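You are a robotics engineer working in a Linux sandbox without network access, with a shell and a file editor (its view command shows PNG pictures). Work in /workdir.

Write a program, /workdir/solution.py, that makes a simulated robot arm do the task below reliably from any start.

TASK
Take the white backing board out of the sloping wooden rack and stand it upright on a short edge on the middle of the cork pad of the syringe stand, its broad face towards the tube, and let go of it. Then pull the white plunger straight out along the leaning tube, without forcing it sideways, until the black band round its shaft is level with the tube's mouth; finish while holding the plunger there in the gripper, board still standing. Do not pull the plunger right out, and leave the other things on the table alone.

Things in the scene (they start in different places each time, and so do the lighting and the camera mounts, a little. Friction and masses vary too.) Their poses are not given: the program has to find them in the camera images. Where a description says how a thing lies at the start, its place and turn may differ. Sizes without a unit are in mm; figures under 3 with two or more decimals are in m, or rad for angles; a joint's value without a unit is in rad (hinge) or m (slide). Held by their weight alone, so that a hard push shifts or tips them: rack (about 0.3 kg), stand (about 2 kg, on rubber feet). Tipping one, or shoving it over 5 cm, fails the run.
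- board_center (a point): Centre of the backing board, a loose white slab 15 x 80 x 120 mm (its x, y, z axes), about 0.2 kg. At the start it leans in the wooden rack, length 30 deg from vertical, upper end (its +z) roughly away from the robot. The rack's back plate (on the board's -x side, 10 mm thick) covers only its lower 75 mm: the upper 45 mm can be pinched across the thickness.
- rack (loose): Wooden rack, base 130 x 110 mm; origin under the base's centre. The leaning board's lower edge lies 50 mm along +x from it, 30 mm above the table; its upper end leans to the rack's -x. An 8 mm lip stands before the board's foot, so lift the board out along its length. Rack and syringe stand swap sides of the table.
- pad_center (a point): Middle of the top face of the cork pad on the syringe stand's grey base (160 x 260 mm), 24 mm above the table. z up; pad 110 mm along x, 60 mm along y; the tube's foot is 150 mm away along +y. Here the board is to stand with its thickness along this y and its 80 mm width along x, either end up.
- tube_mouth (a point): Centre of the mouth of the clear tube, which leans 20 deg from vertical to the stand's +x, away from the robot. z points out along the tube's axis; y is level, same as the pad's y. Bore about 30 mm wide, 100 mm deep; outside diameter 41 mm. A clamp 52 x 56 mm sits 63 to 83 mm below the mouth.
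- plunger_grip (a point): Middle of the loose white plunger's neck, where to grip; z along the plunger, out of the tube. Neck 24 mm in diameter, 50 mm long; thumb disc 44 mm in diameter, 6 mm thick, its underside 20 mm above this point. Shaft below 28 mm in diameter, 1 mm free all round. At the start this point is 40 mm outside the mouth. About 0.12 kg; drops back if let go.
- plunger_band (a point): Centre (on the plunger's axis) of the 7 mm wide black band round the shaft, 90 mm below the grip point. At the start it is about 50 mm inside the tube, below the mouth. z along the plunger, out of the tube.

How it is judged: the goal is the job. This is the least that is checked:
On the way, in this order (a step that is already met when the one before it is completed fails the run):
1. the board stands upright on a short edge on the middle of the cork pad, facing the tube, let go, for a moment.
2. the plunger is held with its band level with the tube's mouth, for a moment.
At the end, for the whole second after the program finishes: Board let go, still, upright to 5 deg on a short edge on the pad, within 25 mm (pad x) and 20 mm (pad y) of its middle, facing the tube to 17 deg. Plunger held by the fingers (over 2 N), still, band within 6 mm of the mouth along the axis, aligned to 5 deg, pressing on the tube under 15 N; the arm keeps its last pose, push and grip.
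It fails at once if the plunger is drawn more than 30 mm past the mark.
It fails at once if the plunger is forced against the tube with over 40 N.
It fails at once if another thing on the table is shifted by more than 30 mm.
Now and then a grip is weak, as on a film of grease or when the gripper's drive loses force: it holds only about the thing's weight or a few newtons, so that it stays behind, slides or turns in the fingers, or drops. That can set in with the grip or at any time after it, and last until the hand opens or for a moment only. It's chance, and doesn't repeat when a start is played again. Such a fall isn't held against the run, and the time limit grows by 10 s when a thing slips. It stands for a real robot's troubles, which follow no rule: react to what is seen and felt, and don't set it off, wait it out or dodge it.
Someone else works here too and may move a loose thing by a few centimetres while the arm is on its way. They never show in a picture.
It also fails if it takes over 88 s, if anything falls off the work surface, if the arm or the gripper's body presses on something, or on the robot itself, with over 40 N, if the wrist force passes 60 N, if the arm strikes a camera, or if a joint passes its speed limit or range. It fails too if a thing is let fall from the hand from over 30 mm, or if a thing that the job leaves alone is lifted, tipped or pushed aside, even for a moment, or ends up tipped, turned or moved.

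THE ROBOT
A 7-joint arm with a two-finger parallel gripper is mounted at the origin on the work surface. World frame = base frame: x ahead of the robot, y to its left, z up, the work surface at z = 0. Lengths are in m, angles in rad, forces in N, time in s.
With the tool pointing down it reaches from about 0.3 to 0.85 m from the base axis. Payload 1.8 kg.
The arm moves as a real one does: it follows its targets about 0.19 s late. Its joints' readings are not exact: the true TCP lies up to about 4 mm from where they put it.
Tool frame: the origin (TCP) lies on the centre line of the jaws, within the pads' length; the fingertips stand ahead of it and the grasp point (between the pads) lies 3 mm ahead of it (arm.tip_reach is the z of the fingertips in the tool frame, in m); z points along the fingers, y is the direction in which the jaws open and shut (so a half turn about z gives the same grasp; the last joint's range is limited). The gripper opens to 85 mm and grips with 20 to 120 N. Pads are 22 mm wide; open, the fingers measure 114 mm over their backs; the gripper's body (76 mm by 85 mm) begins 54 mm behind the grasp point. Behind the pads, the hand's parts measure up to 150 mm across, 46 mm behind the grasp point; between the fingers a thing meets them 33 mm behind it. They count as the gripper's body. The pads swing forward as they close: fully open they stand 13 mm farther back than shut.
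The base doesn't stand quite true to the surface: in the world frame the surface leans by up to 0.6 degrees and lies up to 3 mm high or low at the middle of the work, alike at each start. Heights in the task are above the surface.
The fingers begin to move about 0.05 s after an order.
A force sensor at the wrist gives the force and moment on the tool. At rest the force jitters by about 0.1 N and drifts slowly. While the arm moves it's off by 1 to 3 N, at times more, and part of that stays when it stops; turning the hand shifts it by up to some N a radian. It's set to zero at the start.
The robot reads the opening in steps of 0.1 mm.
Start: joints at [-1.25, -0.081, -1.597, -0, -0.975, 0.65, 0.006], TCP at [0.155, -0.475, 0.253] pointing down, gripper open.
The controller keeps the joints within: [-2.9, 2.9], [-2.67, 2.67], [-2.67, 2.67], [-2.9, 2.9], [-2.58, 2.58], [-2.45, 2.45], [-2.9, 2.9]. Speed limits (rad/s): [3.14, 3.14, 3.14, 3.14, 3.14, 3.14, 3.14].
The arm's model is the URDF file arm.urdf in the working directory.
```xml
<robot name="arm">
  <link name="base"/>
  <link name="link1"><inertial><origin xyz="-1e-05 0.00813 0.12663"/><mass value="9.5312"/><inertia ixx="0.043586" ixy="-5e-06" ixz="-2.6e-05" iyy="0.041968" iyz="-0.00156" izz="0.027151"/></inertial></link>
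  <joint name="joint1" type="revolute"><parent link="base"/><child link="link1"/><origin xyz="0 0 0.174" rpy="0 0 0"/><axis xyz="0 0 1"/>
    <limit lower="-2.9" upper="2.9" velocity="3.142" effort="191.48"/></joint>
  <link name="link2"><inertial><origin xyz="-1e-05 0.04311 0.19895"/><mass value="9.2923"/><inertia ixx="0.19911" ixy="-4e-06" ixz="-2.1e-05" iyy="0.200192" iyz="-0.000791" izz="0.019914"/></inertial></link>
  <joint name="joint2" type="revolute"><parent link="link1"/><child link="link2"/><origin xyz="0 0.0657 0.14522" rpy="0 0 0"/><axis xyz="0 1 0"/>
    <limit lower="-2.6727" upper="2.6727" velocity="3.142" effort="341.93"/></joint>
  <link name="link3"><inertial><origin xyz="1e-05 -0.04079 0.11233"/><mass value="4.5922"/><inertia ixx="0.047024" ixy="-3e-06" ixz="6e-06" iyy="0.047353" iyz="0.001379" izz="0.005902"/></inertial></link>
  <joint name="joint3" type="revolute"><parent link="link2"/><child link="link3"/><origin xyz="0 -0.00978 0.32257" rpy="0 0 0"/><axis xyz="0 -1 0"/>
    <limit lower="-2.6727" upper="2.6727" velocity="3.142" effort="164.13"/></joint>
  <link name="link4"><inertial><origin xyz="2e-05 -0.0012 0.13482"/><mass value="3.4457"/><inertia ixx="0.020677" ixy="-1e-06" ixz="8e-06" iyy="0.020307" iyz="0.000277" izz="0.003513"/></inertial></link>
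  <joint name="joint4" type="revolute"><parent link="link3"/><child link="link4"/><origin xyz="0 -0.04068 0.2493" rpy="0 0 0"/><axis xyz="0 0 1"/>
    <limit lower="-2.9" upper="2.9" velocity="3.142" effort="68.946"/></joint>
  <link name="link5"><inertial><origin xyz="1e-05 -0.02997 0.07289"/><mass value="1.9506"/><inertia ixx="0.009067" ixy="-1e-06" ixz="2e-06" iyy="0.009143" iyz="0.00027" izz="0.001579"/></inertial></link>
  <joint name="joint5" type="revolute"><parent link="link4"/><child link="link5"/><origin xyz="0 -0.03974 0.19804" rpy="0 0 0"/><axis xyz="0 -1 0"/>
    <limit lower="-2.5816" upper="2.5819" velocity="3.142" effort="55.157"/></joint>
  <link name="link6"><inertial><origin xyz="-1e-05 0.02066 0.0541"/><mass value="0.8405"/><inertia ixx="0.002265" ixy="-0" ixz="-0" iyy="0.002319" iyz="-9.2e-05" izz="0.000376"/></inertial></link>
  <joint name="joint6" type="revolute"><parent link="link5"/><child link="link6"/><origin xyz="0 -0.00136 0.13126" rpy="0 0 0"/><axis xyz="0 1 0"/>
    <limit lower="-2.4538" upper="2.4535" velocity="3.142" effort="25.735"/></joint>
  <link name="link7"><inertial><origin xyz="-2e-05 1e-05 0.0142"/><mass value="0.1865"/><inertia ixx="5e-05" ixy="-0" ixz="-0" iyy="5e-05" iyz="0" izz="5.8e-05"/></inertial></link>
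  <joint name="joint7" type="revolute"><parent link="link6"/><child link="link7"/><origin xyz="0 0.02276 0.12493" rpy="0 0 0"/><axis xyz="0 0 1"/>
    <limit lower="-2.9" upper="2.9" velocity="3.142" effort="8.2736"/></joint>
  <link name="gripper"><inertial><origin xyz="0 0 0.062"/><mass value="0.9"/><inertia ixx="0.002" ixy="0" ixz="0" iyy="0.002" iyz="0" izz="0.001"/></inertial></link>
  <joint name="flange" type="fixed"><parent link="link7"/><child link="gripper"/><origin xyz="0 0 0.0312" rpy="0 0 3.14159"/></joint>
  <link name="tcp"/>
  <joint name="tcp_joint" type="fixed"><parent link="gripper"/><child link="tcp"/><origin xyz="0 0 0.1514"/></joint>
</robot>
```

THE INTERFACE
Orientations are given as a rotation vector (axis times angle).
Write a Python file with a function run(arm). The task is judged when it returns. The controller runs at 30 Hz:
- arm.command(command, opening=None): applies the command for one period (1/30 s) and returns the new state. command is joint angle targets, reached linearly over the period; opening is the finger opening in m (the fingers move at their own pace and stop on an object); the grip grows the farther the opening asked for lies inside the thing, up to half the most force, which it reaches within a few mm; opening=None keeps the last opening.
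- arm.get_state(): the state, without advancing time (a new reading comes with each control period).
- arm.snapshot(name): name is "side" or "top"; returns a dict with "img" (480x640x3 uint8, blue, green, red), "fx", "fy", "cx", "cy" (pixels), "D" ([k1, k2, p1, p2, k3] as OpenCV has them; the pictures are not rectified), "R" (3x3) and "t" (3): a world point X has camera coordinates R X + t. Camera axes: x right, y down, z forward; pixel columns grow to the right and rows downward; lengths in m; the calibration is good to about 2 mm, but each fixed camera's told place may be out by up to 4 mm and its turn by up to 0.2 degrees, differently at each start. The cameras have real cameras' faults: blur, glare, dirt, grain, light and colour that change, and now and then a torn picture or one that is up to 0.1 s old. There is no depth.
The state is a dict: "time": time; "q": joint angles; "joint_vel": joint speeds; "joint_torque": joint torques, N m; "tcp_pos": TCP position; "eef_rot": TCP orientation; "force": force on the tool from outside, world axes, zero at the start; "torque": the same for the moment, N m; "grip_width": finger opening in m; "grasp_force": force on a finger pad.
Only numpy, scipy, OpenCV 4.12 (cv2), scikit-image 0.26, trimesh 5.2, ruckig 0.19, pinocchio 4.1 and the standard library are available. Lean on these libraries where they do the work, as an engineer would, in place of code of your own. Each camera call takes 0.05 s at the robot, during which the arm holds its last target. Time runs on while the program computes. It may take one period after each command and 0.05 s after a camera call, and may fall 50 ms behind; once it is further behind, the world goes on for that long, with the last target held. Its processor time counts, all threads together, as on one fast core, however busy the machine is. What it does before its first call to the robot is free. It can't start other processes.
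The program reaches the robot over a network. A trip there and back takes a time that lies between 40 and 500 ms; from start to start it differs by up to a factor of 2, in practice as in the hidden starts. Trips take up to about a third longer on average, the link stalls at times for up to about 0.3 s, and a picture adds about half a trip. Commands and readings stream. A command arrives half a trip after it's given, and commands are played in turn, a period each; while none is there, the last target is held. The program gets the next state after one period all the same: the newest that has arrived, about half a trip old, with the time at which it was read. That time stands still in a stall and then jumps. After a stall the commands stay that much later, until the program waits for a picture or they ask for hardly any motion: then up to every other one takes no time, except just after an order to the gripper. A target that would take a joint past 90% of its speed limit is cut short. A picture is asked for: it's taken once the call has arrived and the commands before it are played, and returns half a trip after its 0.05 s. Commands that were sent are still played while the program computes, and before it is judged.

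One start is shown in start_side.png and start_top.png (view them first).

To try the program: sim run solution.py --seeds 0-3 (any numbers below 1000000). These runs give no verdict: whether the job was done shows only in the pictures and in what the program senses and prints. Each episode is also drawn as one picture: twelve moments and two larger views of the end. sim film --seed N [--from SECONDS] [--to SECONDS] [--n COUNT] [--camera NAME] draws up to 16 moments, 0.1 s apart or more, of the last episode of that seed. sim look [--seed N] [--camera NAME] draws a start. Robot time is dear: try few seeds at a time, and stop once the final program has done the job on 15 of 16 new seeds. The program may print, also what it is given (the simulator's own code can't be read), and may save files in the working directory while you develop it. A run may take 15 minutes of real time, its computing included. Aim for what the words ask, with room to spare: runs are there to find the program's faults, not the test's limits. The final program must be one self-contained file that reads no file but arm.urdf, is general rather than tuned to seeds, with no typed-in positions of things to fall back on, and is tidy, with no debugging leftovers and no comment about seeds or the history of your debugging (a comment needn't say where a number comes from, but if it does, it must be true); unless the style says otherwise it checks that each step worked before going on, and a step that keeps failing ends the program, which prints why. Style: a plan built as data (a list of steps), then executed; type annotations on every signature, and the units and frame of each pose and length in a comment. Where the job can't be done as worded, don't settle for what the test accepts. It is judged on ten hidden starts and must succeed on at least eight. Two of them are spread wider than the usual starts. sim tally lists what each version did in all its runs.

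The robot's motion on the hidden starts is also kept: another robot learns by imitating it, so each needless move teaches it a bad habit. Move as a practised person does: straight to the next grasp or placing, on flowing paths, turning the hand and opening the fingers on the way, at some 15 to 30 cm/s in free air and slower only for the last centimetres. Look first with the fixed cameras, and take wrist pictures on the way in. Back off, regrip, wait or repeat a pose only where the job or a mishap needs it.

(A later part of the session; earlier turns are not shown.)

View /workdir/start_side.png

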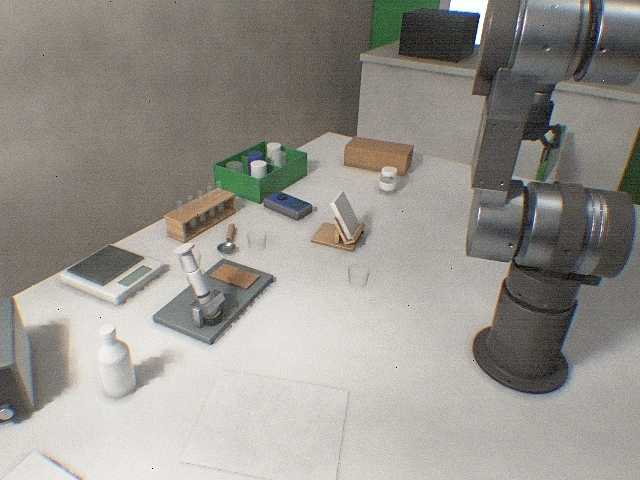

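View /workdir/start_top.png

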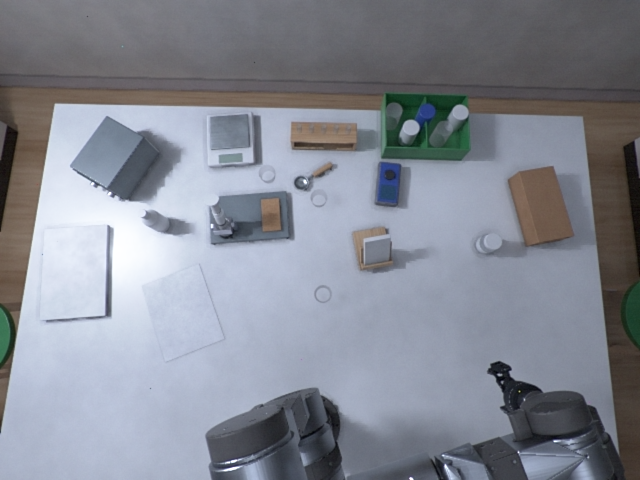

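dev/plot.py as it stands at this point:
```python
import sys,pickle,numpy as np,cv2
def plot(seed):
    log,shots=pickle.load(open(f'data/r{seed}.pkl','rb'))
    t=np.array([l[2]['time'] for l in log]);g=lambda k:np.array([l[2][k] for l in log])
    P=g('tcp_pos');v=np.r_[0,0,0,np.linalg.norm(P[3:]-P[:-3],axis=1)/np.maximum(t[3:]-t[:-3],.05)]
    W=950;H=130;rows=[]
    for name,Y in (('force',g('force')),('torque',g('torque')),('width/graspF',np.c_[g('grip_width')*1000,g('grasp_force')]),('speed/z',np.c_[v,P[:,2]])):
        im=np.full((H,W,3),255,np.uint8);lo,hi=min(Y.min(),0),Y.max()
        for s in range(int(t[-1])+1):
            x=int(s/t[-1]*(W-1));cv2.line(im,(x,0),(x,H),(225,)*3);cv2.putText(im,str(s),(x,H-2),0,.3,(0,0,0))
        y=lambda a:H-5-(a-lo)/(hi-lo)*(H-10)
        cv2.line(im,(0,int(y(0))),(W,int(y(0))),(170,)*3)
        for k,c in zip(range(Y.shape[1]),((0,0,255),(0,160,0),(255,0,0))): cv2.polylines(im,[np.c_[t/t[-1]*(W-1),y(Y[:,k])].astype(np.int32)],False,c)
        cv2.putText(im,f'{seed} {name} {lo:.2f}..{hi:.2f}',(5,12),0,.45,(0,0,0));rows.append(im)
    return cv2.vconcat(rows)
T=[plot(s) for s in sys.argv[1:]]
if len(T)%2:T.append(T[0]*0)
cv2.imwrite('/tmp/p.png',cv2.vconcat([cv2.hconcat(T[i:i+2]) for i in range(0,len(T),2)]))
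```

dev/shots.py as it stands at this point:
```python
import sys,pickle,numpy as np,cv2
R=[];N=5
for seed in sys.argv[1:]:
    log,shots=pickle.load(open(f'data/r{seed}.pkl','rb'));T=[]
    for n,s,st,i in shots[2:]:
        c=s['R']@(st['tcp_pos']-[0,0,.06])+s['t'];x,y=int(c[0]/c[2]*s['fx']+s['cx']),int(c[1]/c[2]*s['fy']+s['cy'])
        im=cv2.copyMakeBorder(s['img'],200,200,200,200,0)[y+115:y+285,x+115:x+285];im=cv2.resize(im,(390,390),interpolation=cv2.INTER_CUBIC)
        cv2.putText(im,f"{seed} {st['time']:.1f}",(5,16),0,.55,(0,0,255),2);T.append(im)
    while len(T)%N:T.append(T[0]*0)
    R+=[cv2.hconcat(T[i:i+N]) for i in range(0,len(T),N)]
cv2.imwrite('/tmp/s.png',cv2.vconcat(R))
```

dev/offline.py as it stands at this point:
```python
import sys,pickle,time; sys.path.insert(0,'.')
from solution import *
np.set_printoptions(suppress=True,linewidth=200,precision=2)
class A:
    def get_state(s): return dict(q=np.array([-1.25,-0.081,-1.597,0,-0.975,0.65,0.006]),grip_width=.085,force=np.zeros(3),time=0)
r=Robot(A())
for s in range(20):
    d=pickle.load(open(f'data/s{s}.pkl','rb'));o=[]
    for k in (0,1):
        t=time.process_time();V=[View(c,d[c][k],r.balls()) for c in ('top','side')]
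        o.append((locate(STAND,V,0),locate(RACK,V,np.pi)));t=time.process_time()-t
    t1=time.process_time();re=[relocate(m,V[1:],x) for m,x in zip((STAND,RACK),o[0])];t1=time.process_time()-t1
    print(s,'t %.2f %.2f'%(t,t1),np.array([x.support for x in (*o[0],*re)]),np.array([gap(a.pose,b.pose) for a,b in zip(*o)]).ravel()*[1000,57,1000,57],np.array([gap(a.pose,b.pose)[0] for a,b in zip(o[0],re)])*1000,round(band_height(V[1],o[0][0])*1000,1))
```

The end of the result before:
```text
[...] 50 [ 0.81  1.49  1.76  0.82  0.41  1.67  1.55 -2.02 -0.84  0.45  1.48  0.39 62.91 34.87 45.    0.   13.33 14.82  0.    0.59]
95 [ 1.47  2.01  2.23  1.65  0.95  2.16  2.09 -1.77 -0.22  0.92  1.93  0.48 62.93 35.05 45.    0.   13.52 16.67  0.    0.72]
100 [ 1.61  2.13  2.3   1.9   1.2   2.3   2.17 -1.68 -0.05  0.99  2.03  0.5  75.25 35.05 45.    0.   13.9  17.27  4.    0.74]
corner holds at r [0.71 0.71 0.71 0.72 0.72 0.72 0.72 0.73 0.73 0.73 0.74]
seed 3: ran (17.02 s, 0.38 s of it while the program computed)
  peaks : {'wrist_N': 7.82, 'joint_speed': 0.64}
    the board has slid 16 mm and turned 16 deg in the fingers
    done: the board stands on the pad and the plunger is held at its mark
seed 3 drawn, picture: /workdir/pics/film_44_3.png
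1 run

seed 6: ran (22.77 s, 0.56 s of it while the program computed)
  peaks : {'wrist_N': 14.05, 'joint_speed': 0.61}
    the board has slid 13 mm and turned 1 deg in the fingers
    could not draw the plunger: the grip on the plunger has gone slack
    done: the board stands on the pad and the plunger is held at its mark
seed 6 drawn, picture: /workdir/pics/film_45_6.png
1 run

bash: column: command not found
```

```bash
cd /workdir; python dev/plot.py 6 3; python dev/shots.py 6 3; OMP_NUM_THREADS=1 python dev/offline.py | cut -c1-75; python - <<'E'
import pickle
for s in (6,):
    log,_=pickle.load(open(f'/workdir/data/r{s}.pkl','rb'))
    print([(round(l[2]['time'],1),round(l[2]['grip_width']*1e3,1),round(l[2]['grasp_force'],1)) for l in log if 14.5<l[2]['time']<18.5][::2])
E
```

View /tmp/p.png

View /tmp/s.png

```text
0 t 0.31 0.01 [0.71 0.74 0.86 0.78] [0.05 0.01 0.39 0.51] [0. 0.] -51.5
1 t 0.32 0.01 [0.83 0.85 0.84 0.84] [0.02 0.   0.54 0.03] [0. 0.] -51.5
2 t 0.34 0.01 [0.83 0.84 0.85 0.88] [0.08 0.01 0.23 0.01] [0. 0.] -51.0
3 t 0.36 0.01 [0.86 0.85 0.91 0.84] [0.04 0.01 0.18 0.31] [0. 0.] -51.0
4 t 0.52 0.01 [0.77 0.82 0.85 0.88] [0.33 0.03 1.12 0.95] [0. 0.] -51.5
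5 t 0.32 0.01 [0.84 0.76 0.87 0.8 ] [0.16 0.   0.02 0.01] [0. 0.] -51.0
6 t 0.37 0.13 [0.84 0.69 0.88 0.66] [0.25 0.04 0.82 0.65] [0. 0.] -51.0
7 t 0.35 0.13 [0.85 0.72 0.91 0.74] [0.05 0.01 0.76 0.57] [0. 0.] -51.0
8 t 0.32 0.01 [0.88 0.84 0.89 0.87] [0.01 0.01 0.23 0.16] [0. 0.] -51.0
9 t 0.31 0.01 [0.81 0.72 0.93 0.78] [0.1  0.02 0.09 0.11] [0. 0.] -51.5
10 t 0.39 0.01 [0.86 0.87 0.85 0.89] [0.06 0.01 0.07 0.11] [0. 0.] -51.5
11 t 0.32 0.14 [0.82 0.74 0.86 0.7 ] [1.02 0.01 0.68 1.69] [0. 0.] -51.0
12 t 0.38 0.01 [0.87 0.84 0.93 0.9 ] [0.08 0.   0.03 0.01] [0. 0.] -51.0
13 t 0.37 0.01 [0.84 0.76 0.95 0.8 ] [0.58 0.17 0.02 0.  ] [0. 0.] -51.0
14 t 0.37 0.01 [0.82 0.74 0.82 0.85] [0.08 0.04 0.05 0.01] [0. 0.] -51.5
15 t 0.30 0.01 [0.79 0.81 0.82 0.83] [0.02 0.01 0.28 0.21] [0. 0.] -51.5
16 t 0.31 0.01 [0.81 0.8  0.88 0.83] [0.21 0.06 0.11 0.01] [0. 0.] -51.0
17 t 0.31 0.01 [0.87 0.8  0.9  0.87] [0.23 0.03 0.14 0.1 ] [0. 0.] -51.5
18 t 0.35 0.14 [0.84 0.74 0.9  0.67] [0.11 0.02 0.05 0.  ] [0. 0.] -51.0
19 t 0.41 0.01 [0.8  0.7  0.87 0.77] [0.01 0.01 0.04 0.02] [0. 0.] -51.0
[(14.5, 28.4, 0.0), (14.6, 26.6, 0.2), (14.6, 26.6, 0.2), (14.6, 26.6, 0.2), (14.6, 26.6, 0.2), (14.9, 23.5, 13.1), (14.9, 23.5, 13.1), (15.0, 22.5, 49.4), (15.1, 22.2, 58.6), (15.1, 22.2, 58.6), (15.2, 22.2, 58.6), (15.2, 23.7, 7.6), (15.3, 23.9, 3.5), (15.4, 23.9, 3.2), (15.5, 23.9, 3.2), (15.5, 23.9, 3.2), (15.6, 23.9, 3.2), (16.1, 22.2, 58.6), (16.1, 22.2, 58.6), (16.2, 22.2, 58.6), (16.2, 22.2, 58.6), (16.3, 22.2, 58.6), (16.4, 22.2, 58.6), (16.4, 22.2, 58.6), (16.5, 22.2, 58.6), (16.6, 22.2, 58.6), (16.7, 22.2, 58.7), (16.7, 22.2, 58.8), (16.8, 22.2, 58.8), (16.9, 22.2, 58.8), (16.9, 22.2, 58.8), (17.0, 22.2, 58.8), (17.1, 22.2, 58.8), (17.1, 22.2, 58.8), (17.1, 22.2, 58.8), (17.3, 47.9, 0.0), (17.3, 55.6, 0.0), (17.4, 56.0, 0.0), (17.4, 56.0, 0.0), (17.5, 56.0, 0.0), (17.6, 56.0, 0.0), (17.6, 56.0, 0.0), (17.7, 56.0, 0.0), (17.8, 56.0, 0.0), (17.9, 56.0, 0.0), (17.9, 56.0, 0.0), (18.0, 56.0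, 0.0), (18.1, 56.0, 0.0), (18.1, 56.0, 0.0), (18.2, 56.0, 0.0), (18.2, 56.0, 0.0), (18.3, 56.0, 0.0), (18.4, 56.0, 0.0), (18.4, 56.0, 0.0)]
```

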